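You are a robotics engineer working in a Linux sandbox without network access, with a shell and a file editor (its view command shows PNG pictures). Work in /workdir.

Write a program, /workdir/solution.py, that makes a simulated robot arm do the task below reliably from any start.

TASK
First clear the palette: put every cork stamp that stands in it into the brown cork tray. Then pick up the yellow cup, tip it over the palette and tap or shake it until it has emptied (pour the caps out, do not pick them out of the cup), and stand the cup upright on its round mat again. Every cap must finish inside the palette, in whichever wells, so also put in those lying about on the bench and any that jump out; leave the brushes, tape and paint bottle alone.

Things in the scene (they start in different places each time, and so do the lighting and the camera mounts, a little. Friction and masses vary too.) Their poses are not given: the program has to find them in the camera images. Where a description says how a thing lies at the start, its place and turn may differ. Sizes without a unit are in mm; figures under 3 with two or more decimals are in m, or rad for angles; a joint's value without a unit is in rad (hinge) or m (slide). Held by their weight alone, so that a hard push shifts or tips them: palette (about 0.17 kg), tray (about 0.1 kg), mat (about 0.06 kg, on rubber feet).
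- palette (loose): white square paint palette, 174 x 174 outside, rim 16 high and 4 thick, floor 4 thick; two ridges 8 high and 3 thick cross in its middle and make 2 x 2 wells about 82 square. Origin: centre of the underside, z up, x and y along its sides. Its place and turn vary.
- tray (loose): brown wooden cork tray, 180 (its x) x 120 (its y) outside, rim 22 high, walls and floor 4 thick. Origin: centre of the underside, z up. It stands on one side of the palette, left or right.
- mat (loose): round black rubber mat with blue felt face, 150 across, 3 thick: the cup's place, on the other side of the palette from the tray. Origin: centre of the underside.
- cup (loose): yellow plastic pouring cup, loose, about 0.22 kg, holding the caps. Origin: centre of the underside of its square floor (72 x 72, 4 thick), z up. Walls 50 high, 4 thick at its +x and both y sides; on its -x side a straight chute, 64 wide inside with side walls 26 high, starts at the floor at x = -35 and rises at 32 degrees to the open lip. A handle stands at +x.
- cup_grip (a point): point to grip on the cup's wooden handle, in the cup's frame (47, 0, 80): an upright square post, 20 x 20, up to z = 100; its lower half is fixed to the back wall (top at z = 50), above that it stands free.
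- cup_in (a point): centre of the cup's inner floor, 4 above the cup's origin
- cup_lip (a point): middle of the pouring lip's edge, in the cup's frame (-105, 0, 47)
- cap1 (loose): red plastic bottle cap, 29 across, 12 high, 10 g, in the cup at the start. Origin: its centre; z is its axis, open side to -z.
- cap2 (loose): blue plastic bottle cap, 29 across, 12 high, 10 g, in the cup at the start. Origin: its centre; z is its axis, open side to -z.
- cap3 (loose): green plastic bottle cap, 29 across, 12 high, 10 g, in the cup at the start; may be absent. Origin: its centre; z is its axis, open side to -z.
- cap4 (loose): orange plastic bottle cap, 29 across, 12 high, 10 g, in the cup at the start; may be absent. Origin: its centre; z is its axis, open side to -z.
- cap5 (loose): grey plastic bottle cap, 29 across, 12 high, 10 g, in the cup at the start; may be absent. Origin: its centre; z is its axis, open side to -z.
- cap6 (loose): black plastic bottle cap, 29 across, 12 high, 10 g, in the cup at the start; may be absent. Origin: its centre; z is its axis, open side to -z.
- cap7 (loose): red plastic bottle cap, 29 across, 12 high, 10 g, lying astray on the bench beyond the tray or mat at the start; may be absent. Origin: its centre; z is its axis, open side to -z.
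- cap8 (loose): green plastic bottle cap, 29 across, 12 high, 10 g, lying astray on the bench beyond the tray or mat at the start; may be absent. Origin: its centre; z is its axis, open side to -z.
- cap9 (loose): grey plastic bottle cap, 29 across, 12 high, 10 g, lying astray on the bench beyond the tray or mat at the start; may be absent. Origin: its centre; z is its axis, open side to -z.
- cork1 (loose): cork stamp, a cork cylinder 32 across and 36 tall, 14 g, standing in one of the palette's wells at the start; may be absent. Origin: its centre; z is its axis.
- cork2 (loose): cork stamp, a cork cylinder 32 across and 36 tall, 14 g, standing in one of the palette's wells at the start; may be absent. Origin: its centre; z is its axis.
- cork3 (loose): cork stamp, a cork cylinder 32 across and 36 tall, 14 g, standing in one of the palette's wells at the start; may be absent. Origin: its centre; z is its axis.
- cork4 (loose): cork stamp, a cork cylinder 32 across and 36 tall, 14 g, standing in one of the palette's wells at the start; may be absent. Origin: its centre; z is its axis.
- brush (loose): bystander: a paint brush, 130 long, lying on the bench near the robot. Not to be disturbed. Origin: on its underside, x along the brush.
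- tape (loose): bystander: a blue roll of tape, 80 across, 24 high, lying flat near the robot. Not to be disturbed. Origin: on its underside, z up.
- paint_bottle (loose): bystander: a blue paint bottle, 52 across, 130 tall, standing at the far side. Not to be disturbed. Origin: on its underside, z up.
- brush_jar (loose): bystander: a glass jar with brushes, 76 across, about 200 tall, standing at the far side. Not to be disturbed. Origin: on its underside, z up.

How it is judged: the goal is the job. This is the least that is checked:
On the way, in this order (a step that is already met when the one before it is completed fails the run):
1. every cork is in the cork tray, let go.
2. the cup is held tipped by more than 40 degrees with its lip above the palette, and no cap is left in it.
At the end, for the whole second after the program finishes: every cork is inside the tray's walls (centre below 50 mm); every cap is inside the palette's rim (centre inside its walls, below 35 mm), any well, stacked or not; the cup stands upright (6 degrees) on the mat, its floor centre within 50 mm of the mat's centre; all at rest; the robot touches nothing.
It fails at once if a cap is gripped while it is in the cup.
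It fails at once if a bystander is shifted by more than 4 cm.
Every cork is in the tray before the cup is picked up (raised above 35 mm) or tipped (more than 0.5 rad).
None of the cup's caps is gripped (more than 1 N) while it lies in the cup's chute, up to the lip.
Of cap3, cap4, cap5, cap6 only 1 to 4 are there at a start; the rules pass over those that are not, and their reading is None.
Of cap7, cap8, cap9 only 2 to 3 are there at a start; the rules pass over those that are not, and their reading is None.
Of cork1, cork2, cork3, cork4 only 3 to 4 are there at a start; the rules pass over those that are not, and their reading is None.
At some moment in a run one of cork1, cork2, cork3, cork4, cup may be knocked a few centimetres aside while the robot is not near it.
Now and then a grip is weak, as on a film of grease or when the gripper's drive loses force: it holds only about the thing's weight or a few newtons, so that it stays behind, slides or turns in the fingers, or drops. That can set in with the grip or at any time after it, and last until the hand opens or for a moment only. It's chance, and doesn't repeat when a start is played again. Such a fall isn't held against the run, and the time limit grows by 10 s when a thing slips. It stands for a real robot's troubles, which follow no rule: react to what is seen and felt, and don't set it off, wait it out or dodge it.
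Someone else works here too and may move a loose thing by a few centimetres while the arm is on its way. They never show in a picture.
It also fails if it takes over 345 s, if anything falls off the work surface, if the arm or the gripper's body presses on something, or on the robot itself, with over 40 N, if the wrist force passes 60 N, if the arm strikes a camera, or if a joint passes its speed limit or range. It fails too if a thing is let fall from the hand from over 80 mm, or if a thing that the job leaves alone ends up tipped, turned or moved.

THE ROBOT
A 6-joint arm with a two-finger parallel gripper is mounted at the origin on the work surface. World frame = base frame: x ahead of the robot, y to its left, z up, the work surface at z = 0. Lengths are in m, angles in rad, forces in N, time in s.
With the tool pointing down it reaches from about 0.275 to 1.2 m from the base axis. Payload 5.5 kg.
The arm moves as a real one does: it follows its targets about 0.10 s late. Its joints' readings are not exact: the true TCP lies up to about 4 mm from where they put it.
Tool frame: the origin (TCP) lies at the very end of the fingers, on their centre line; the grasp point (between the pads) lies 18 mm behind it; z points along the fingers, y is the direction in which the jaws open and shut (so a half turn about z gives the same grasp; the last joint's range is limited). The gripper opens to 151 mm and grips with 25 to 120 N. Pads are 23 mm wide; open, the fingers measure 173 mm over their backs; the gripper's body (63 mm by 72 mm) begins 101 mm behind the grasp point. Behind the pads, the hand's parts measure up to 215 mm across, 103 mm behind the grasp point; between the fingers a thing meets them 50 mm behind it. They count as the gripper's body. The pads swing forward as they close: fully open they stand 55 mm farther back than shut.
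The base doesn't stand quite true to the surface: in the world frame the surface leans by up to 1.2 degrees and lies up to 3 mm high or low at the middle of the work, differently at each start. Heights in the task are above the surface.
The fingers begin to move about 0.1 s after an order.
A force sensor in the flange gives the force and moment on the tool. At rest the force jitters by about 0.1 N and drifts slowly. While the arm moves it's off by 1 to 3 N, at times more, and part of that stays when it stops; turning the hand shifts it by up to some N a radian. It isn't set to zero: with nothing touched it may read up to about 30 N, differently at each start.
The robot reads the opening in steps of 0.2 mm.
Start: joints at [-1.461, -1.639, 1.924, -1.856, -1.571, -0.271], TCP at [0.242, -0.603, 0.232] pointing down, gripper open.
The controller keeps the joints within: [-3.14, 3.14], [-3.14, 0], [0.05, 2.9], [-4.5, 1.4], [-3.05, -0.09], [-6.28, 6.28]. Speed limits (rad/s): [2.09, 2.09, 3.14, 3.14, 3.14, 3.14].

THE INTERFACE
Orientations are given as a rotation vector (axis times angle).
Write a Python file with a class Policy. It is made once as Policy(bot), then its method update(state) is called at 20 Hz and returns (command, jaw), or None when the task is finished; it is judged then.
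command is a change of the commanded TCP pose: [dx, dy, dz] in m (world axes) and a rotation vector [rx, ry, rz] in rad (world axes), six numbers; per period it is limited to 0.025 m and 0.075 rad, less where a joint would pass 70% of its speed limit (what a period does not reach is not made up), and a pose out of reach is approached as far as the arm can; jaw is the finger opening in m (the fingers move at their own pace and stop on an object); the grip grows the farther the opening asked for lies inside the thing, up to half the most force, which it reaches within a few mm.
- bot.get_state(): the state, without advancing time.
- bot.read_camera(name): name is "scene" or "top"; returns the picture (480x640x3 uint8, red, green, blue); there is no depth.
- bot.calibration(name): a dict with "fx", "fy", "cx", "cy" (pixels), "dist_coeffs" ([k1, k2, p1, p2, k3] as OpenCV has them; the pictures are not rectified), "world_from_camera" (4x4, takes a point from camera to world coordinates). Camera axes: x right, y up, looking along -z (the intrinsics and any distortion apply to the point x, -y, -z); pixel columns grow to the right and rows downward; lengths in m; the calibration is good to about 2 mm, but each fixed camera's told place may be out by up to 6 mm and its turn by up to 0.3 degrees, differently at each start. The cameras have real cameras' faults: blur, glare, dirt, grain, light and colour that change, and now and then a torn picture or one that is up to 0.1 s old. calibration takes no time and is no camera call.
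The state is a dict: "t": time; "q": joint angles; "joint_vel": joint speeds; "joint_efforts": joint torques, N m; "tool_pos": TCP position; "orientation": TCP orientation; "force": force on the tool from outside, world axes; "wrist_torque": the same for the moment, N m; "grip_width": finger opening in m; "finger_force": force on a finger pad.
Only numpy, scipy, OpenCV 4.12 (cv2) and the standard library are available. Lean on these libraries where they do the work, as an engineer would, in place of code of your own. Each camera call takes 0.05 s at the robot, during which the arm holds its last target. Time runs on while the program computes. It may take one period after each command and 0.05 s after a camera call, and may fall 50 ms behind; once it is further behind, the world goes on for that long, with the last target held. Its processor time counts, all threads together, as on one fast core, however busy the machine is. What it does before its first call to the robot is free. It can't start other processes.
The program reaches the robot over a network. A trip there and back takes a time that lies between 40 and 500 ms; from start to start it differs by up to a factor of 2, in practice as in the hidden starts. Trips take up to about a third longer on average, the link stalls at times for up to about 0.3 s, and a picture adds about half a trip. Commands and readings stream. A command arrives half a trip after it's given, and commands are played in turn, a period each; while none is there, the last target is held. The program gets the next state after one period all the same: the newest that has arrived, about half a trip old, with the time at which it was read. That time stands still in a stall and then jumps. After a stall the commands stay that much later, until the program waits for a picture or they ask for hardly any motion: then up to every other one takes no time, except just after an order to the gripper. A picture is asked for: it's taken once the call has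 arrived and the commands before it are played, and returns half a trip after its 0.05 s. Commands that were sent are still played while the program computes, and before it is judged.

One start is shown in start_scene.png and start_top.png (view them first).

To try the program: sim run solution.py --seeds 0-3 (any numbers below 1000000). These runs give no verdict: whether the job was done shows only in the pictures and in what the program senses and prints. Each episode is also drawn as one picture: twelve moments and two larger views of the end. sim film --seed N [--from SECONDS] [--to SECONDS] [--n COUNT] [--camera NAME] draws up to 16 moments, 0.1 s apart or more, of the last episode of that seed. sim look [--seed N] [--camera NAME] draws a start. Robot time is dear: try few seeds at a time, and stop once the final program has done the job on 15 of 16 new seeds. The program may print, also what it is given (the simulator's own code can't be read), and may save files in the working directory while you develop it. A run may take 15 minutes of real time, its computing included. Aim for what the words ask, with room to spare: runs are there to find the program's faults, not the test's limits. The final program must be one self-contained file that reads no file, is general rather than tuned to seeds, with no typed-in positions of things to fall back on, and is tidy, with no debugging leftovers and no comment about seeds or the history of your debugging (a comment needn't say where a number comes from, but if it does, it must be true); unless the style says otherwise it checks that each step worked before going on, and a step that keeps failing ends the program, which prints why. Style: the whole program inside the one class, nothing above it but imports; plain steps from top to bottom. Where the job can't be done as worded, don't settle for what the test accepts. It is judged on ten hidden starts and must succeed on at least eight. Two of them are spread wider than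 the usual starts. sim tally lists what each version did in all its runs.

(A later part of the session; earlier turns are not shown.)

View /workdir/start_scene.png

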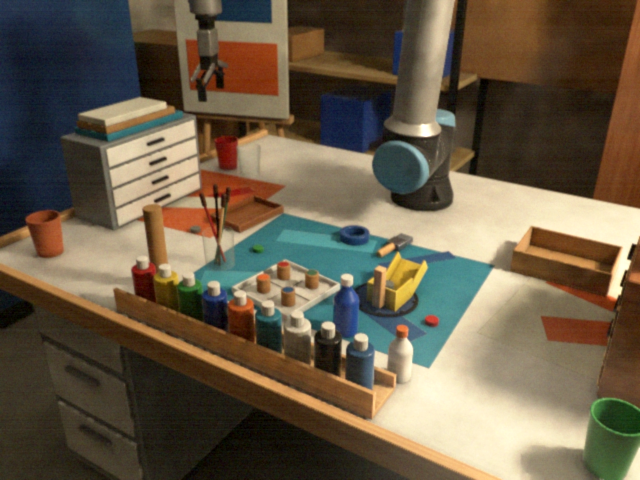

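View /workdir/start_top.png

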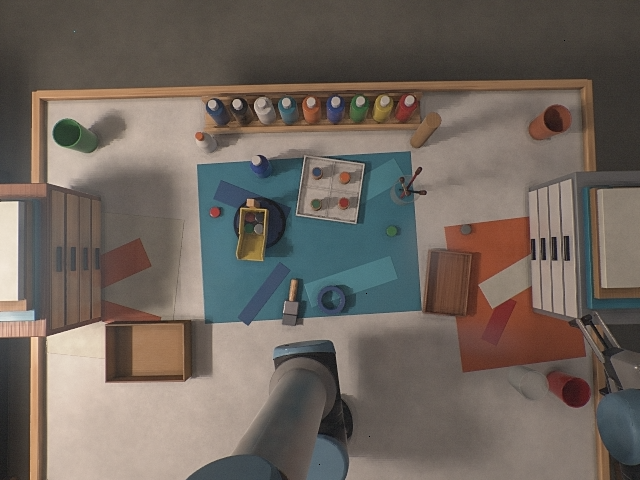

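```bash
cd /workdir; cat > per.py <<'E'
import numpy as np,cv2,pickle,time
from scipy import ndimage, optimize
from scipy.spatial.transform import Rotation
class P:
    CELL=0.002; ORIGIN=np.array([0.10,-0.70]); SHAPE=(450,700)
    def __init__(s,cal):
        s.cal=cal; s.eye=cal['world_from_camera'][:3,3]
        s.grid=s.ORIGIN+s.CELL*np.moveaxis(np.indices(s.SHAPE),0,-1)
        T=np.linalg.inv(cal['world_from_camera'])
        p=np.dstack([s.grid,np.zeros(s.SHAPE)]).reshape(-1,3)@T[:3,:3].T+T[:3,3]
        K=np.array([[cal['fx'],0,cal['cx']],[0,cal['fy'],cal['cy']],[0,0,1]])
        s.pix=cv2.projectPoints(p*[1,-1,-1],np.zeros(3),np.zeros(3),K,cal['dist_coeffs'])[0].reshape(*s.SHAPE,2).astype(np.float32)
    def load(s,ims):
        im=cv2.remap(np.mean(ims,0,dtype=np.float32),s.pix,None,cv2.INTER_CUBIC)
        s.rgb=np.clip(cv2.GaussianBlur(im,(0,0),0.8),1,255)
        l=np.log(s.rgb+20)
        m=l.mean(2,keepdims=True); l=m+2*(l-m)
        gx,gy=cv2.Sobel(l,-1,0,1,scale=1/8),cv2.Sobel(l,-1,1,0,scale=1/8)
        xx,yy,xy=(gx*gx).sum(2),(gy*gy).sum(2),(gx*gy).sum(2)
        e=xx+yy
        s.edges=np.dstack([xx-yy,2*xy])/(e+0.004+3*np.median(e)+0.5*cv2.GaussianBlur(e,(0,0),2))[...,None]
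    def cells(s,p):
        p=np.asarray(p)
        xy=s.eye[:2]+(p[...,:2]-s.eye[:2])*s.eye[2]/(s.eye[2]-p[...,2:])
        return (xy-s.ORIGIN)/s.CELL
    def outline(s,*paths):
        out=[]
        for path in paths:
            path=np.array(path,float)/1000
            for a,b in zip(path,path[1:]):
                n=max(1,round(np.linalg.norm(b-a)/0.003))
                t=np.linspace(a,b,n+1); out+=list(zip(t,t[1:]))
        return np.array(out)
    def ring(s,r,z,n=32):
        a=np.linspace(0,2*np.pi,n+1); return np.c_[r*np.cos(a),r*np.sin(a),np.full(n+1,z)]
    def box(s,x,y,z): return [(x,y,z),(-x,y,z),(-x,-y,z),(x,-y,z),(x,y,z)]
    def drawn(s,model,pose):
        c,n=np.cos(pose[2]),np.sin(pose[2])
        e=s.cells(model@np.array([[c,n,0],[-n,c,0],[0,0,1]])+[pose[0],pose[1],0])
        d=e[:,1]-e[:,0]; a=2*np.arctan2(d[:,0],-d[:,1])
        return e.mean(1),np.c_[np.cos(a),np.sin(a)]
    def sample(s,im,c):
        c=np.float32(c).reshape(1,-1,2)
        return cv2.remap(im,c[...,1].copy(),c[...,0].copy(),cv2.INTER_LINEAR)[0]
    def score(s,model,pose):
        c,w=s.drawn(model,pose); return (s.sample(s.edges,c)*w).sum(1).mean()
    def polish(s,model,pose):
        r=optimize.minimize(lambda p:-s.score(model,p),pose,method='Nelder-Mead',options=dict(initial_simplex=pose+np.vstack([np.zeros(3),np.diag([.002,.002,.03])]),xatol=3e-4,fatol=2e-3))
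        return r.x,-r.fun
    def scores(s,model,centre,reach,yaw):
        c,w=s.drawn(model,[*centre,yaw]); c=np.rint(c).astype(int); lo=c.min(0); size=c.max(0)-lo+1
        t=np.zeros((*size,2),np.float32); np.add.at(t,tuple((c-lo).T),w/len(w))
        n=np.rint(np.broadcast_to(reach,2)/s.CELL).astype(int)
        win=cv2.warpAffine(s.edges,np.float32([[1,0,n[1]-lo[1]],[0,1,n[0]-lo[0]]]),tuple((size+2*n)[::-1]),flags=cv2.INTER_NEAREST)
        k=s.CELL*(1-model[...,2].mean()/s.eye[2])
        return cv2.matchTemplate(win,t,cv2.TM_CCORR),lambda ij:centre+(np.array(ij)-n)*k
    def match(s,model,centre,reach,yaws):
        f=[]
        for yaw in yaws:
            m,at=s.scores(model,centre,reach,yaw)
            f.append((m.max(),*at(np.unravel_index(m.argmax(),m.shape)),yaw))
        return max((s.polish(model,np.array(g[1:])) for g in sorted(f)[-3:]),key=lambda r:r[1])
    def discs(s,model,centre,reach,least):
        m,at=s.scores(model,centre,reach,0)
        r=[s.polish(model,np.array([*at(ij),0])) for ij in np.argwhere((m>least*.8)&(m==ndimage.maximum_filter(m,15)))]
        return sorted([x for x in r if x[1]>least],key=lambda r:-r[1])
if __name__=='__main__':
  tiles=[]
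  for k in range(16):
    d=pickle.load(open(f'data/s{k}.pkl','rb'));p=P(d['cal']['top']);t0=time.time();p.load(d['top'][2:3]);t1=time.time()
    PAL=p.outline(p.box(87,87,16)); TR=p.outline(p.box(90,60,22)); MAT=p.outline(p.ring(75,3,60))
    CUP=p.outline([(-36,36,50),(36,36,50),(36,-36,50),(-36,-36,50)],[(-36,36,26),(-91,36,69),(-105,36,47),(-105,-36,47),(-91,-36,69),(-36,-36,26)],[(57,10,100),(37,10,100),(37,-10,100),(57,-10,100),(57,10,100)])
    CORK=p.outline(p.ring(15.5,40));CAP=p.outline(p.ring(14.5,12))
    pal=p.match(PAL,np.array([.58,0]),(.25,.3),np.radians(np.arange(-45,45,3)))
    tr=p.match(TR,np.array([.55,0]),(.3,.52),np.radians(np.arange(-90,90,4)));t2=time.time()
    r,g,b=np.moveaxis(p.rgb,2,0); yel=((g-b)/(g+20)>.28)&(g>.75*r)&(r>.75*g)
    yel&=(p.grid[...,0]<.82)&(abs(p.grid[...,1])<.6)
    bl=cv2.blur(yel.astype(np.float32),(45,45)); c=p.grid[np.unravel_index(bl.argmax(),bl.shape)]; c=p.eye[:2]+(c-p.eye[:2])*.97
    cup=p.match(CUP,c,.08,np.radians(np.arange(-180,180,4)))
    mat=p.match(MAT,cup[0][:2],.12,[0]);t3=time.time()
    corks=p.discs(CORK,pal[0][:2],.1,.15); caps=p.discs(CAP,np.array([.52,0]),(.33,.6),.2)
    print(k,[ (x[0].round(3).tolist(),round(x[1],2)) for x in(pal,tr,cup,mat)],bl.max().round(2),np.diff([t0,t1,t2,t3,time.time()]).round(2))
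    print('   corks',[round(c[1],2) for c in corks],'caps',[round(c[1],2) for c in caps])
    v=cv2.resize(p.rgb[:,:,::-1].astype(np.uint8),None,fx=2,fy=2)
    for m,x,col in[(PAL,pal,(0,0,255)),(TR,tr,(0,255,0)),(CUP,cup,(255,0,255)),(MAT,mat,(0,255,255))]+[(CORK,c,(0,0,255)) for c in corks]+[(CAP,c,(255,255,255) if c[1]>.3 else(0,0,0)) for c in caps]:
        for i,j in p.drawn(m,x[0])[0]: v[int(2*i+1),int(2*j+1)]=col; v[int(2*i),int(2*j+1)]=col
    tiles.append(v[150:800,150:1280][::-1,::-1])
  for g in range(4): cv2.imwrite(f'pics/p{g}.png',np.vstack([np.hstack(tiles[4*g+i:4*g+i+2]) for i in(0,2)]))
E
python3 per.py
```

View /workdir/pics/p0.png

```text
0 [([0.664, 0.063, -0.249], np.float64(0.63)), ([0.42, -0.255, 0.106], np.float64(0.66)), ([0.484, 0.383, 0.63], np.float64(0.54)), ([0.501, 0.378, 0.01], np.float64(0.39))] 0.74 [0.04 1.17 0.22 0.74]
   corks [np.float64(0.63), np.float64(0.48), np.float64(0.47), np.float64(0.34), np.float64(0.33), np.float64(0.28), np.float64(0.26), np.float64(0.25), np.float64(0.25), np.float64(0.25), np.float64(0.23), np.float64(0.22), np.float64(0.21), np.float64(0.21), np.float64(0.21), np.float64(0.21), np.float64(0.21), np.float64(0.2), np.float64(0.2), np.float64(0.2), np.float64(0.19), np.float64(0.19), np.float64(0.19), np.float64(0.17), np.float64(0.15), np.float64(0.15), np.float64(0.15)] caps [np.float64(0.69), np.float64(0.69), np.float64(0.65), np.float64(0.56), np.float64(0.54), np.float64(0.48), np.float64(0.48), np.float64(0.48), np.float64(0.47), np.float64(0.44), np.float64(0.39), np.float64(0.39), np.float64(0.39), np.float64(0.37), np.float64(0.37), np.float64(0.34), np.float64(0.33), np.float64(0.33), np.float64(0.33), np.float64(0.33), np.float64(0.33), np.float64(0.32), np.float64(0.32), np.float64(0.31), np.float64(0.31), np.float64(0.31), np.float64(0.3), np.float64(0.3), np.float64(0.29), np.float64(0.28), np.float64(0.28), np.float64(0.28), np.float64(0.28), np.float64(0.28), np.float64(0.28), np.float64(0.27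), np.float64(0.27), np.float64(0.27), np.float64(0.27), np.float64(0.26), np.float64(0.26), np.float64(0.26), np.float64(0.26), np.float64(0.26), np.float64(0.25), np.float64(0.25), np.float64(0.25), np.float64(0.25), np.float64(0.25), np.float64(0.24), np.float64(0.24), np.float64(0.24), np.float64(0.24), np.float64(0.24), np.float64(0.24), np.float64(0.24), np.float64(0.24), np.float64(0.23), np.float64(0.23), np.float64(0.23), np.float64(0.23), np.float64(0.23), np.float64(0.23), np.float64(0.23), np.float64(0.22), np.float64(0.22), np.float64(0.22), np.float64(0.22), np.float64(0.22), np.float64(0.22), np.float64(0.22), np.float64(0.22), np.float64(0.22), np.float64(0.22), np.float64(0.22), np.float64(0.22), np.float64(0.22), np.float64(0.22), np.float64(0.22), np.float64(0.22), np.float64(0.21), np.float64(0.21), np.float64(0.21), np.float64(0.21), np.float64(0.21), np.float64(0.21), np.float64(0.21), np.float64(0.21), np.float64(0.21), np.float64(0.21), np.float64(0.21), np.float64(0.21), np.float64(0.21), np.float64(0.21), np.float64(0.21), np.float64(0.21), np.float64(0.21), np.float64(0.21), np.float64(0.2), np.float64(0.2), np.float64(0.2), np.float64(0.2), np.float64(0.2)]
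1 [([0.458, 0.073, 0.221], np.float64(0.75)), ([0.584, -0.345, -0.045], np.float64(0.64)), ([0.43, 0.269, -0.525], np.float64(0.51)), ([0.422, 0.273, 0.021], np.float64(0.58))] 0.77 [0.04 1.05 0.21 0.73]
   corks [np.float64(0.64), np.float64(0.59), np.float64(0.55), np.float64(0.53), np.float64(0.32), np.float64(0.3), np.float64(0.3), np.float64(0.29), np.float64(0.28), np.float64(0.28), np.float64(0.27), np.float64(0.25), np.float64(0.25), np.float64(0.25), np.float64(0.24), np.float64(0.24), np.float64(0.23), np.float64(0.21), np.float64(0.21), np.float64(0.21), np.float64(0.18), np.float64(0.18), np.float64(0.17), np.float64(0.17), np.float64(0.16), np.float64(0.15), np.float64(0.15), np.float64(0.15)] caps [np.float64(0.71), np.float64(0.7), np.float64(0.66), np.float64(0.64), np.float64(0.61), np.float64(0.5), np.float64(0.5), np.float64(0.48), np.float64(0.45), np.float64(0.43), np.float64(0.39), np.float64(0.39), np.float64(0.37), np.float64(0.37), np.float64(0.34), np.float64(0.33), np.float64(0.33), np.float64(0.33), np.float64(0.32), np.float64(0.32), np.float64(0.32), np.float64(0.32), np.float64(0.31), np.float64(0.3), np.float64(0.3), np.float64(0.3), np.float64(0.3), np.float64(0.3), np.float64(0.3), np.float64(0.29), np.float64(0.29), np.float64(0.29), np.float64(0.28), np.float64(0.28), np.float64(0.28), np.float64(0.27), np.float64(0.27), np.float64(0.27), np.float64(0.27), np.float64(0.26), np.float64(0.26), np.float64(0.26), np.float64(0.26), np.float64(0.26), np.float64(0.26), np.float64(0.26), np.float64(0.26), np.float64(0.26), np.float64(0.26), np.float64(0.26), np.float64(0.26), np.float64(0.26), np.float64(0.26), np.float64(0.25), np.float64(0.25), np.float64(0.25), np.float64(0.25), np.float64(0.25), np.float64(0.25), np.float64(0.24), np.float64(0.24), np.float64(0.24), np.float64(0.24), np.float64(0.24), np.float64(0.24), np.float64(0.24), np.float64(0.23), np.float64(0.23), np.float64(0.23), np.float64(0.23), np.float64(0.23), np.float64(0.23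), np.float64(0.23), np.float64(0.22), np.float64(0.22), np.float64(0.22), np.float64(0.22), np.float64(0.22), np.float64(0.22), np.float64(0.22), np.float64(0.22), np.float64(0.22), np.float64(0.22), np.float64(0.22), np.float64(0.22), np.float64(0.22), np.float64(0.22), np.float64(0.22), np.float64(0.21), np.float64(0.21), np.float64(0.21), np.float64(0.21), np.float64(0.21), np.float64(0.21), np.float64(0.21), np.float64(0.21), np.float64(0.21), np.float64(0.21), np.float64(0.21), np.float64(0.21), np.float64(0.21), np.float64(0.21), np.float64(0.21), np.float64(0.2), np.float64(0.2), np.float64(0.2), np.float64(0.2), np.float64(0.2), np.float64(0.2), np.float64(0.2), np.float64(0.2), np.float64(0.2), np.float64(0.2), np.float64(0.2)]
2 [([0.498, 0.015, -0.206], np.float64(0.71)), ([0.369, -0.395, -0.224], np.float64(0.47)), ([0.521, 0.39, 0.885], np.float64(0.48)), ([0.518, 0.392, 0.01], np.float64(0.53))] 0.71 [0.04 1.13 0.23 0.86]
   corks [np.float64(0.65), np.float64(0.6), np.float64(0.54), np.float64(0.32), np.float64(0.32), np.float64(0.31), np.float64(0.29), np.float64(0.25), np.float64(0.24), np.float64(0.22), np.float64(0.22), np.float64(0.22), np.float64(0.2), np.float64(0.2), np.float64(0.19), np.float64(0.19), np.float64(0.19), np.float64(0.18), np.float64(0.18), np.float64(0.17), np.float64(0.17), np.float64(0.16), np.float64(0.15), np.float64(0.15)] caps [np.float64(0.59), np.float64(0.58), np.float64(0.57), np.float64(0.55), np.float64(0.55), np.float64(0.54), np.float64(0.54), np.float64(0.49), np.float64(0.47), np.float64(0.45), np.float64(0.43), np.float64(0.43), np.float64(0.37), np.float64(0.36), np.float64(0.36), np.float64(0.36), np.float64(0.35), np.float64(0.32), np.float64(0.31), np.float64(0.3), np.float64(0.3), np.float64(0.29), np.float64(0.29), np.float64(0.29), np.float64(0.29), np.float64(0.29), np.float64(0.29), np.float64(0.29), np.float64(0.28), np.float64(0.28), np.float64(0.28), np.float64(0.28), np.float64(0.28), np.float64(0.27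), np.float64(0.27), np.float64(0.27), np.float64(0.27), np.float64(0.27), np.float64(0.27), np.float64(0.27), np.float64(0.26), np.float64(0.26), np.float64(0.26), np.float64(0.26), np.float64(0.26), np.float64(0.26), np.float64(0.26), np.float64(0.26), np.float64(0.26), np.float64(0.26), np.float64(0.25), np.float64(0.25), np.float64(0.25), np.float64(0.25), np.float64(0.25), np.float64(0.25), np.float64(0.25), np.float64(0.25), np.float64(0.25), np.float64(0.24), np.float64(0.24), np.float64(0.24), np.float64(0.24), np.float64(0.24), np.float64(0.24), np.float64(0.24), np.float64(0.24), np.float64(0.24), np.float64(0.24), np.float64(0.24), np.float64(0.23), np.float64(0.23), np.float64(0.23), np.float64(0.23), np.float64(0.23), np.float64(0.23), np.float64(0.23), np.float64(0.23), np.float64(0.23), np.float64(0.23), np.float64(0.23), np.float64(0.23), np.float64(0.23), np.float64(0.23), np.float64(0.22), np.float64(0.22), np.float64(0.22), np.float64(0.22), np.float64(0.22), np.float64(0.22), np.float64(0.22), np.float64(0.22), np.float64(0.22), np.float64(0.22), np.float64(0.22), np.float64(0.22), np.float64(0.22), np.float64(0.22), np.float64(0.22), np.float64(0.22), np.float64(0.22), np.float64(0.21), np.float64(0.21), np.float64(0.21), np.float64(0.21), np.float64(0.21), np.float64(0.21), np.float64(0.21), np.float64(0.21), np.float64(0.21), np.float64(0.21), np.float64(0.21), np.float64(0.2), np.float64(0.2), np.float64(0.2), np.float64(0.2), np.float64(0.2), np.float64(0.2), np.float64(0.2), np.float64(0.2)]
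3 [([0.54, -0.094, 0.04], np.float64(0.75)), ([0.4, -0.299, -0.178], np.float64(0.63)), ([0.245, 0.541, -0.001], np.float64(0.35)), ([0.221, 0.455, 0.011], np.float64(0.27))] 0.76 [0.04 1.1  0.21 0.68]
   corks [np.float64(0.67), np.float64(0.59), np.float64(0.54), np.float64(0.35), np.float64(0.34), np.float64(0.32), np.float64(0.28), np.float64(0.26), np.float64(0.25), np.float64(0.24), np.float64(0.24), np.float64(0.23), np.float64(0.23), np.float64(0.23), np.float64(0.22), np.float64(0.22), np.float64(0.21), np.float64(0.21), np.float64(0.21), np.float64(0.2), np.float64(0.2), np.float64(0.18), np.float64(0.17), np.float64(0.16), np.float64(0.16)] caps [np.float64(0.71), np.float64(0.65), np.float64(0.65), np.float64(0.62), np.float64(0.61), np.float64(0.57), np.float64(0.51), np.float64(0.46), np.float64(0.46), np.float64(0.39), np.float64(0.37), np.float64(0.37), np.float64(0.34), np.float64(0.34), np.float64(0.32), np.float64(0.32), np.float64(0.32), np.float64(0.31), np.float64(0.31), np.float64(0.31), np.float64(0.31), np.float64(0.3), np.float64(0.3), np.float64(0.3), np.float64(0.3), np.float64(0.3), np.float64(0.29), np.float64(0.29), np.float64(0.29), np.float64(0.29), np.float64(0.28), np.float64(0.28), np.float64(0.27), np.float64(0.27), np.float64(0.27), np.float64(0.27), np.float64(0.27), np.float64(0.27), np.float64(0.27), np.float64(0.27), np.float64(0.27), np.float64(0.27), np.float64(0.27), np.float64(0.27), np.float64(0.27), np.float64(0.26), np.float64(0.26), np.float64(0.26), np.float64(0.26), np.float64(0.26), np.float64(0.26), np.float64(0.26), np.float64(0.26), np.float64(0.26), np.float64(0.26), np.float64(0.26), np.float64(0.26), np.float64(0.26), np.float64(0.26), np.float64(0.25), np.float64(0.25), np.float64(0.25), np.float64(0.25), np.float64(0.25), np.float64(0.25), np.float64(0.25), np.float64(0.24), np.float64(0.24), np.float64(0.24), np.float64(0.24), np.float64(0.24), np.float64(0.24), np.float64(0.24), np.float64(0.24), np.float64(0.24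), np.float64(0.24), np.float64(0.24), np.float64(0.23), np.float64(0.23), np.float64(0.23), np.float64(0.23), np.float64(0.23), np.float64(0.23), np.float64(0.23), np.float64(0.23), np.float64(0.23), np.float64(0.23), np.float64(0.23), np.float64(0.23), np.float64(0.23), np.float64(0.22), np.float64(0.22), np.float64(0.22), np.float64(0.22), np.float64(0.22), np.float64(0.22), np.float64(0.22), np.float64(0.22), np.float64(0.21), np.float64(0.21), np.float64(0.21), np.float64(0.21), np.float64(0.21), np.float64(0.21), np.float64(0.21), np.float64(0.21), np.float64(0.21), np.float64(0.21), np.float64(0.21), np.float64(0.21), np.float64(0.2), np.float64(0.2), np.float64(0.2), np.float64(0.2), np.float64(0.2), np.float64(0.2), np.float64(0.2), np.float64(0.2), np.float64(0.2)]
4 [([0.589, 0.032, -0.216], np.float64(0.76)), ([0.439, -0.221, -0.17], np.float64(0.62)), ([0.455, 0.394, 0.896], np.float64(0.49)), ([0.449, 0.375, -0.001], np.float64(0.48))] 0.66 [0.04 1.1  0.21 0.67]
   corks [np.float64(0.66), np.float64(0.66), np.float64(0.64), np.float64(0.3), np.float64(0.3), np.float64(0.27), np.float64(0.26), np.float64(0.26), np.float64(0.24), np.float64(0.23), np.float64(0.21), np.float64(0.21), np.float64(0.21), np.float64(0.2), np.float64(0.19), np.float64(0.19), np.float64(0.19), np.float64(0.19), np.float64(0.18), np.float64(0.17), np.float64(0.17), np.float64(0.17), np.float64(0.16), np.float64(0.16)] caps [np.float64(0.67), np.float64(0.65), np.float64(0.62), np.float64(0.62), np.float64(0.61), np.float64(0.58), np.float64(0.56), np.float64(0.49), np.float64(0.47), np.float64(0.45), np.float64(0.41), np.float64(0.39), np.float64(0.38), np.float64(0.35), np.float64(0.34), np.float64(0.33), np.float64(0.33), np.float64(0.32), np.float64(0.31), np.float64(0.31), np.float64(0.31), np.float64(0.3), np.float64(0.29), np.float64(0.29), np.float64(0.29), np.float64(0.29), np.float64(0.28), np.float64(0.28), np.float64(0.28), np.float64(0.28), np.float64(0.28), np.float64(0.28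), np.float64(0.28), np.float64(0.28), np.float64(0.27), np.float64(0.27), np.float64(0.27), np.float64(0.27), np.float64(0.26), np.float64(0.26), np.float64(0.26), np.float64(0.26), np.float64(0.26), np.float64(0.25), np.float64(0.25), np.float64(0.25), np.float64(0.25), np.float64(0.25), np.float64(0.25), np.float64(0.25), np.float64(0.24), np.float64(0.24), np.float64(0.24), np.float64(0.24), np.float64(0.24), np.float64(0.24), np.float64(0.24), np.float64(0.24), np.float64(0.23), np.float64(0.23), np.float64(0.23), np.float64(0.23), np.float64(0.23), np.float64(0.23), np.float64(0.23), np.float64(0.23), np.float64(0.23), np.float64(0.23), np.float64(0.23), np.float64(0.23), np.float64(0.23), np.float64(0.22), np.float64(0.22), np.float64(0.22), np.float64(0.22), np.float64(0.22), np.float64(0.22), np.float64(0.22), np.float64(0.22), np.float64(0.22), np.float64(0.22), np.float64(0.22), np.float64(0.21), np.float64(0.21), np.float64(0.21), np.float64(0.21), np.float64(0.21), np.float64(0.21), np.float64(0.21), np.float64(0.21), np.float64(0.21), np.float64(0.21), np.float64(0.21), np.float64(0.21), np.float64(0.21), np.float64(0.21), np.float64(0.21), np.float64(0.2), np.float64(0.2), np.float64(0.2), np.float64(0.2), np.float64(0.2), np.float64(0.2)]
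5 [([0.653, -0.06, -0.113], np.float64(0.75)), ([0.443, 0.264, -0.239], np.float64(0.67)), ([0.356, -0.379, -0.558], np.float64(0.46)), ([0.338, -0.379, 0.007], np.float64(0.45))] 0.7 [0.04 1.11 0.24 0.75]
   corks [np.float64(0.61), np.float64(0.6), np.float64(0.6), np.float64(0.52), np.float64(0.39), np.float64(0.35), np.float64(0.34), np.float64(0.32), np.float64(0.31), np.float64(0.29), np.float64(0.29), np.float64(0.25), np.float64(0.24), np.float64(0.23), np.float64(0.22), np.float64(0.22), np.float64(0.22), np.float64(0.22), np.float64(0.22), np.float64(0.22), np.float64(0.21), np.float64(0.21), np.float64(0.2), np.float64(0.19), np.float64(0.16)] caps [np.float64(0.74), np.float64(0.66), np.float64(0.64), np.float64(0.64), np.float64(0.62), np.float64(0.62), np.float64(0.6), np.float64(0.59), np.float64(0.55), np.float64(0.48), np.float64(0.4), np.float64(0.39), np.float64(0.39), np.float64(0.36), np.float64(0.36), np.float64(0.34), np.float64(0.34), np.float64(0.33), np.float64(0.33), np.float64(0.32), np.float64(0.32), np.float64(0.32), np.float64(0.32), np.float64(0.32), np.float64(0.32), np.float64(0.31), np.float64(0.31), np.float64(0.31), np.float64(0.31), np.float64(0.3), np.float64(0.29), np.float64(0.29), np.float64(0.29), np.float64(0.29), np.float64(0.28), np.float64(0.28), np.float64(0.28), np.float64(0.28), np.float64(0.27), np.float64(0.27), np.float64(0.27), np.float64(0.27), np.float64(0.27), np.float64(0.26), np.float64(0.26), np.float64(0.26), np.float64(0.26), np.float64(0.25), np.float64(0.25), np.float64(0.25), np.float64(0.25), np.float64(0.25), np.float64(0.24), np.float64(0.24), np.float64(0.24), np.float64(0.24), np.float64(0.24), np.float64(0.23), np.float64(0.23), np.float64(0.23), np.float64(0.23), np.float64(0.23), np.float64(0.23), np.float64(0.23), np.float64(0.23), np.float64(0.23), np.float64(0.22), np.float64(0.22), np.float64(0.22), np.float64(0.22), np.float64(0.22), np.float64(0.22), np.float64(0.22), np.float64(0.22), np.float64(0.22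), np.float64(0.22), np.float64(0.22), np.float64(0.22), np.float64(0.22), np.float64(0.22), np.float64(0.22), np.float64(0.22), np.float64(0.22), np.float64(0.22), np.float64(0.22), np.float64(0.22), np.float64(0.22), np.float64(0.22), np.float64(0.22), np.float64(0.21), np.float64(0.21), np.float64(0.21), np.float64(0.21), np.float64(0.21), np.float64(0.21), np.float64(0.21), np.float64(0.21), np.float64(0.21), np.float64(0.21), np.float64(0.21), np.float64(0.21), np.float64(0.21), np.float64(0.21), np.float64(0.21), np.float64(0.21), np.float64(0.2), np.float64(0.2), np.float64(0.2), np.float64(0.2), np.float64(0.2), np.float64(0.2), np.float64(0.2), np.float64(0.2), np.float64(0.2), np.float64(0.2), np.float64(0.2), np.float64(0.2), np.float64(0.2)]
< truncated lines 13-22 >
...(0.5), np.float64(0.42), np.float64(0.38), np.float64(0.37), np.float64(0.35), np.float64(0.34), np.float64(0.33), np.float64(0.33), np.float64(0.32), np.float64(0.32), np.float64(0.32), np.float64(0.31), np.float64(0.3), np.float64(0.29), np.float64(0.29), np.float64(0.29), np.float64(0.28), np.float64(0.28), np.float64(0.28), np.float64(0.28), np.float64(0.27), np.float64(0.26), np.float64(0.26), np.float64(0.26), np.float64(0.26), np.float64(0.26), np.float64(0.26), np.float64(0.25), np.float64(0.25), np.float64(0.25), np.float64(0.25), np.float64(0.25), np.float64(0.25), np.float64(0.25), np.float64(0.25), np.float64(0.25), np.float64(0.24), np.float64(0.24), np.float64(0.24), np.float64(0.24), np.float64(0.24), np.float64(0.24), np.float64(0.24), np.float64(0.24), np.float64(0.24), np.float64(0.23), np.float64(0.23), np.float64(0.23), np.float64(0.23), np.float64(0.23), np.float64(0.23), np.float64(0.23), np.float64(0.23), np.float64(0.23), np.float64(0.23), np.float64(0.23), np.float64(0.22), np.float64(0.22), np.float64(0.22), np.float64(0.22), np.float64(0.22), np.float64(0.22), np.float64(0.22), np.float64(0.22), np.float64(0.22), np.float64(0.22), np.float64(0.22), np.float64(0.21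), np.float64(0.21), np.float64(0.21), np.float64(0.21), np.float64(0.21), np.float64(0.21), np.float64(0.21), np.float64(0.21), np.float64(0.21), np.float64(0.21), np.float64(0.21), np.float64(0.21), np.float64(0.21), np.float64(0.21), np.float64(0.21), np.float64(0.21), np.float64(0.21), np.float64(0.2), np.float64(0.2), np.float64(0.2), np.float64(0.2), np.float64(0.2), np.float64(0.2), np.float64(0.2), np.float64(0.2), np.float64(0.2)]
11 [([0.61, -0.02, -0.232], np.float64(0.72)), ([0.379, 0.188, -0.18], np.float64(0.62)), ([0.402, -0.311, 0.186], np.float64(0.51)), ([0.409, -0.298, -0.006], np.float64(0.57))] 0.76 [0.04 1.1  0.24 0.61]
   corks [np.float64(0.61), np.float64(0.54), np.float64(0.52), np.float64(0.32), np.float64(0.27), np.float64(0.26), np.float64(0.26), np.float64(0.25), np.float64(0.21), np.float64(0.21), np.float64(0.2), np.float64(0.19), np.float64(0.19), np.float64(0.19), np.float64(0.18), np.float64(0.17), np.float64(0.16), np.float64(0.16), np.float64(0.15), np.float64(0.15)] caps [np.float64(0.67), np.float64(0.67), np.float64(0.63), np.float64(0.6), np.float64(0.59), np.float64(0.57), np.float64(0.54), np.float64(0.54), np.float64(0.42), np.float64(0.41), np.float64(0.41), np.float64(0.4), np.float64(0.38), np.float64(0.36), np.float64(0.34), np.float64(0.34), np.float64(0.33), np.float64(0.32), np.float64(0.31), np.float64(0.31), np.float64(0.31), np.float64(0.3), np.float64(0.3), np.float64(0.29), np.float64(0.28), np.float64(0.28), np.float64(0.28), np.float64(0.27), np.float64(0.27), np.float64(0.27), np.float64(0.27), np.float64(0.27), np.float64(0.27), np.float64(0.27), np.float64(0.26), np.float64(0.26), np.float64(0.26), np.float64(0.26), np.float64(0.26), np.float64(0.26), np.float64(0.26), np.float64(0.25), np.float64(0.25), np.float64(0.25), np.float64(0.25), np.float64(0.25), np.float64(0.25), np.float64(0.24), np.float64(0.24), np.float64(0.24), np.float64(0.24), np.float64(0.24), np.float64(0.24), np.float64(0.24), np.float64(0.24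), np.float64(0.24), np.float64(0.24), np.float64(0.24), np.float64(0.24), np.float64(0.23), np.float64(0.23), np.float64(0.23), np.float64(0.23), np.float64(0.23), np.float64(0.23), np.float64(0.23), np.float64(0.23), np.float64(0.23), np.float64(0.23), np.float64(0.22), np.float64(0.22), np.float64(0.22), np.float64(0.22), np.float64(0.22), np.float64(0.22), np.float64(0.22), np.float64(0.22), np.float64(0.22), np.float64(0.22), np.float64(0.21), np.float64(0.21), np.float64(0.21), np.float64(0.21), np.float64(0.21), np.float64(0.21), np.float64(0.21), np.float64(0.21), np.float64(0.21), np.float64(0.2), np.float64(0.2), np.float64(0.2), np.float64(0.2), np.float64(0.2)]
12 [([0.587, 0.128, -0.162], np.float64(0.72)), ([0.543, -0.168, -0.2], np.float64(0.66)), ([0.509, 0.338, 0.077], np.float64(0.5)), ([0.515, 0.34, 0.035], np.float64(0.58))] 0.77 [0.04 1.02 0.2  0.76]
   corks [np.float64(0.67), np.float64(0.61), np.float64(0.58), np.float64(0.54), np.float64(0.35), np.float64(0.32), np.float64(0.3), np.float64(0.27), np.float64(0.26), np.float64(0.26), np.float64(0.25), np.float64(0.24), np.float64(0.24), np.float64(0.24), np.float64(0.23), np.float64(0.21), np.float64(0.2), np.float64(0.2), np.float64(0.19), np.float64(0.19), np.float64(0.18), np.float64(0.18), np.float64(0.17), np.float64(0.16), np.float64(0.16)] caps [np.float64(0.71), np.float64(0.66), np.float64(0.63), np.float64(0.61), np.float64(0.59), np.float64(0.58), np.float64(0.57), np.float64(0.48), np.float64(0.44), np.float64(0.41), np.float64(0.36), np.float64(0.35), np.float64(0.35), np.float64(0.35), np.float64(0.34), np.float64(0.34), np.float64(0.33), np.float64(0.33), np.float64(0.33), np.float64(0.32), np.float64(0.31), np.float64(0.31), np.float64(0.31), np.float64(0.3), np.float64(0.29), np.float64(0.29), np.float64(0.29), np.float64(0.29), np.float64(0.29), np.float64(0.28), np.float64(0.28), np.float64(0.28), np.float64(0.28), np.float64(0.28), np.float64(0.27), np.float64(0.27), np.float64(0.27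), np.float64(0.26), np.float64(0.26), np.float64(0.26), np.float64(0.26), np.float64(0.26), np.float64(0.26), np.float64(0.26), np.float64(0.26), np.float64(0.26), np.float64(0.26), np.float64(0.26), np.float64(0.26), np.float64(0.26), np.float64(0.26), np.float64(0.26), np.float64(0.25), np.float64(0.25), np.float64(0.25), np.float64(0.25), np.float64(0.25), np.float64(0.25), np.float64(0.25), np.float64(0.24), np.float64(0.24), np.float64(0.24), np.float64(0.24), np.float64(0.23), np.float64(0.23), np.float64(0.23), np.float64(0.23), np.float64(0.23), np.float64(0.23), np.float64(0.23), np.float64(0.23), np.float64(0.23), np.float64(0.23), np.float64(0.23), np.float64(0.23), np.float64(0.22), np.float64(0.22), np.float64(0.22), np.float64(0.22), np.float64(0.22), np.float64(0.22), np.float64(0.22), np.float64(0.22), np.float64(0.22), np.float64(0.22), np.float64(0.22), np.float64(0.22), np.float64(0.21), np.float64(0.21), np.float64(0.21), np.float64(0.21), np.float64(0.21), np.float64(0.21), np.float64(0.21), np.float64(0.21), np.float64(0.21), np.float64(0.21), np.float64(0.21), np.float64(0.21), np.float64(0.21), np.float64(0.21), np.float64(0.21), np.float64(0.21), np.float64(0.21), np.float64(0.21), np.float64(0.21), np.float64(0.21), np.float64(0.2), np.float64(0.2), np.float64(0.2), np.float64(0.2), np.float64(0.2), np.float64(0.2), np.float64(0.2), np.float64(0.2)]
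13 [([0.581, 0.036, -0.121], np.float64(0.71)), ([0.457, -0.199, -0.251], np.float64(0.61)), ([0.454, 0.259, 0.01], np.float64(0.5)), ([0.459, 0.249, 0.01], np.float64(0.51))] 0.69 [0.04 1.12 0.26 0.7 ]
   corks [np.float64(0.62), np.float64(0.61), np.float64(0.61), np.float64(0.33), np.float64(0.32), np.float64(0.28), np.float64(0.27), np.float64(0.25), np.float64(0.22), np.float64(0.2), np.float64(0.2), np.float64(0.19), np.float64(0.19), np.float64(0.19), np.float64(0.18), np.float64(0.17), np.float64(0.16), np.float64(0.15)] caps [np.float64(0.66), np.float64(0.62), np.float64(0.61), np.float64(0.61), np.float64(0.59), np.float64(0.49), np.float64(0.46), np.float64(0.43), np.float64(0.42), np.float64(0.4), np.float64(0.38), np.float64(0.37), np.float64(0.36), np.float64(0.35), np.float64(0.35), np.float64(0.33), np.float64(0.32), np.float64(0.31), np.float64(0.3), np.float64(0.3), np.float64(0.29), np.float64(0.29), np.float64(0.29), np.float64(0.29), np.float64(0.29), np.float64(0.29), np.float64(0.28), np.float64(0.27), np.float64(0.27), np.float64(0.26), np.float64(0.26), np.float64(0.26), np.float64(0.26), np.float64(0.26), np.float64(0.26), np.float64(0.26), np.float64(0.25), np.float64(0.25), np.float64(0.25), np.float64(0.24), np.float64(0.24), np.float64(0.24), np.float64(0.24), np.float64(0.24), np.float64(0.24), np.float64(0.24), np.float64(0.24), np.float64(0.24), np.float64(0.24), np.float64(0.23), np.float64(0.23), np.float64(0.23), np.float64(0.23), np.float64(0.23), np.float64(0.23), np.float64(0.23), np.float64(0.23), np.float64(0.23), np.float64(0.23), np.float64(0.23), np.float64(0.23), np.float64(0.23), np.float64(0.22), np.float64(0.22), np.float64(0.22), np.float64(0.22), np.float64(0.22), np.float64(0.22), np.float64(0.22), np.float64(0.22), np.float64(0.22), np.float64(0.22), np.float64(0.21), np.float64(0.21), np.float64(0.21), np.float64(0.21), np.float64(0.21), np.float64(0.21), np.float64(0.21), np.float64(0.21), np.float64(0.21), np.float64(0.21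), np.float64(0.21), np.float64(0.21), np.float64(0.21), np.float64(0.21), np.float64(0.2), np.float64(0.2), np.float64(0.2), np.float64(0.2), np.float64(0.2), np.float64(0.2), np.float64(0.2), np.float64(0.2), np.float64(0.2)]
14 [([0.493, -0.063, 0.182], np.float64(0.72)), ([0.586, 0.318, 0.109], np.float64(0.65)), ([0.366, -0.383, -0.633], np.float64(0.5)), ([0.361, -0.376, 0.025], np.float64(0.49))] 0.74 [0.04 1.05 0.22 0.66]
   corks [np.float64(0.65), np.float64(0.55), np.float64(0.54), np.float64(0.36), np.float64(0.3), np.float64(0.27), np.float64(0.26), np.float64(0.25), np.float64(0.25), np.float64(0.25), np.float64(0.24), np.float64(0.23), np.float64(0.23), np.float64(0.21), np.float64(0.21), np.float64(0.2), np.float64(0.2), np.float64(0.18), np.float64(0.17), np.float64(0.16), np.float64(0.16)] caps [np.float64(0.69), np.float64(0.65), np.float64(0.64), np.float64(0.63), np.float64(0.63), np.float64(0.6), np.float64(0.53), np.float64(0.44), np.float64(0.42), np.float64(0.42), np.float64(0.4), np.float64(0.37), np.float64(0.36), np.float64(0.34), np.float64(0.34), np.float64(0.34), np.float64(0.34), np.float64(0.33), np.float64(0.33), np.float64(0.32), np.float64(0.31), np.float64(0.3), np.float64(0.3), np.float64(0.29), np.float64(0.29), np.float64(0.29), np.float64(0.29), np.float64(0.28), np.float64(0.28), np.float64(0.28), np.float64(0.27), np.float64(0.27), np.float64(0.27), np.float64(0.26), np.float64(0.26), np.float64(0.26), np.float64(0.26), np.float64(0.26), np.float64(0.26), np.float64(0.25), np.float64(0.25), np.float64(0.25), np.float64(0.25), np.float64(0.25), np.float64(0.25), np.float64(0.25), np.float64(0.25), np.float64(0.24), np.float64(0.24), np.float64(0.24), np.float64(0.24), np.float64(0.24), np.float64(0.24), np.float64(0.24), np.float64(0.24), np.float64(0.24), np.float64(0.24), np.float64(0.23), np.float64(0.23), np.float64(0.23), np.float64(0.23), np.float64(0.22), np.float64(0.22), np.float64(0.22), np.float64(0.22), np.float64(0.22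), np.float64(0.22), np.float64(0.22), np.float64(0.22), np.float64(0.22), np.float64(0.22), np.float64(0.22), np.float64(0.22), np.float64(0.22), np.float64(0.21), np.float64(0.21), np.float64(0.21), np.float64(0.21), np.float64(0.21), np.float64(0.21), np.float64(0.21), np.float64(0.21), np.float64(0.21), np.float64(0.21), np.float64(0.21), np.float64(0.21), np.float64(0.2), np.float64(0.2), np.float64(0.2), np.float64(0.2), np.float64(0.2), np.float64(0.2), np.float64(0.2), np.float64(0.2), np.float64(0.2)]
15 [([0.582, 0.024, -0.228], np.float64(0.73)), ([0.471, 0.268, -0.089], np.float64(0.67)), ([0.45, -0.354, -0.16], np.float64(0.42)), ([0.435, -0.335, 0.041], np.float64(0.43))] 0.84 [0.04 1.04 0.22 0.67]
   corks [np.float64(0.65), np.float64(0.65), np.float64(0.65), np.float64(0.56), np.float64(0.36), np.float64(0.34), np.float64(0.31), np.float64(0.29), np.float64(0.27), np.float64(0.25), np.float64(0.25), np.float64(0.24), np.float64(0.24), np.float64(0.24), np.float64(0.22), np.float64(0.22), np.float64(0.21), np.float64(0.2), np.float64(0.19), np.float64(0.19), np.float64(0.18), np.float64(0.16), np.float64(0.16), np.float64(0.16), np.float64(0.16), np.float64(0.16)] caps [np.float64(0.69), np.float64(0.68), np.float64(0.66), np.float64(0.66), np.float64(0.64), np.float64(0.63), np.float64(0.61), np.float64(0.58), np.float64(0.53), np.float64(0.44), np.float64(0.41), np.float64(0.38), np.float64(0.37), np.float64(0.35), np.float64(0.35), np.float64(0.34), np.float64(0.33), np.float64(0.32), np.float64(0.32), np.float64(0.31), np.float64(0.3), np.float64(0.3), np.float64(0.29), np.float64(0.29), np.float64(0.29), np.float64(0.29), np.float64(0.29), np.float64(0.29), np.float64(0.28), np.float64(0.28), np.float64(0.28), np.float64(0.27), np.float64(0.27), np.float64(0.26), np.float64(0.26), np.float64(0.26), np.float64(0.26), np.float64(0.26), np.float64(0.26), np.float64(0.26), np.float64(0.25), np.float64(0.25), np.float64(0.25), np.float64(0.25), np.float64(0.25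), np.float64(0.25), np.float64(0.25), np.float64(0.25), np.float64(0.25), np.float64(0.25), np.float64(0.24), np.float64(0.24), np.float64(0.24), np.float64(0.24), np.float64(0.24), np.float64(0.24), np.float64(0.23), np.float64(0.23), np.float64(0.23), np.float64(0.23), np.float64(0.23), np.float64(0.23), np.float64(0.23), np.float64(0.23), np.float64(0.23), np.float64(0.23), np.float64(0.23), np.float64(0.22), np.float64(0.22), np.float64(0.22), np.float64(0.22), np.float64(0.22), np.float64(0.22), np.float64(0.22), np.float64(0.22), np.float64(0.22), np.float64(0.22), np.float64(0.22), np.float64(0.22), np.float64(0.22), np.float64(0.22), np.float64(0.22), np.float64(0.22), np.float64(0.21), np.float64(0.21), np.float64(0.21), np.float64(0.21), np.float64(0.21), np.float64(0.21), np.float64(0.21), np.float64(0.21), np.float64(0.21), np.float64(0.21), np.float64(0.21), np.float64(0.21), np.float64(0.21), np.float64(0.21), np.float64(0.21), np.float64(0.21), np.float64(0.21), np.float64(0.21), np.float64(0.2), np.float64(0.2), np.float64(0.2), np.float64(0.2), np.float64(0.2), np.float64(0.2), np.float64(0.2), np.float64(0.2), np.float64(0.2), np.float64(0.2)]
```

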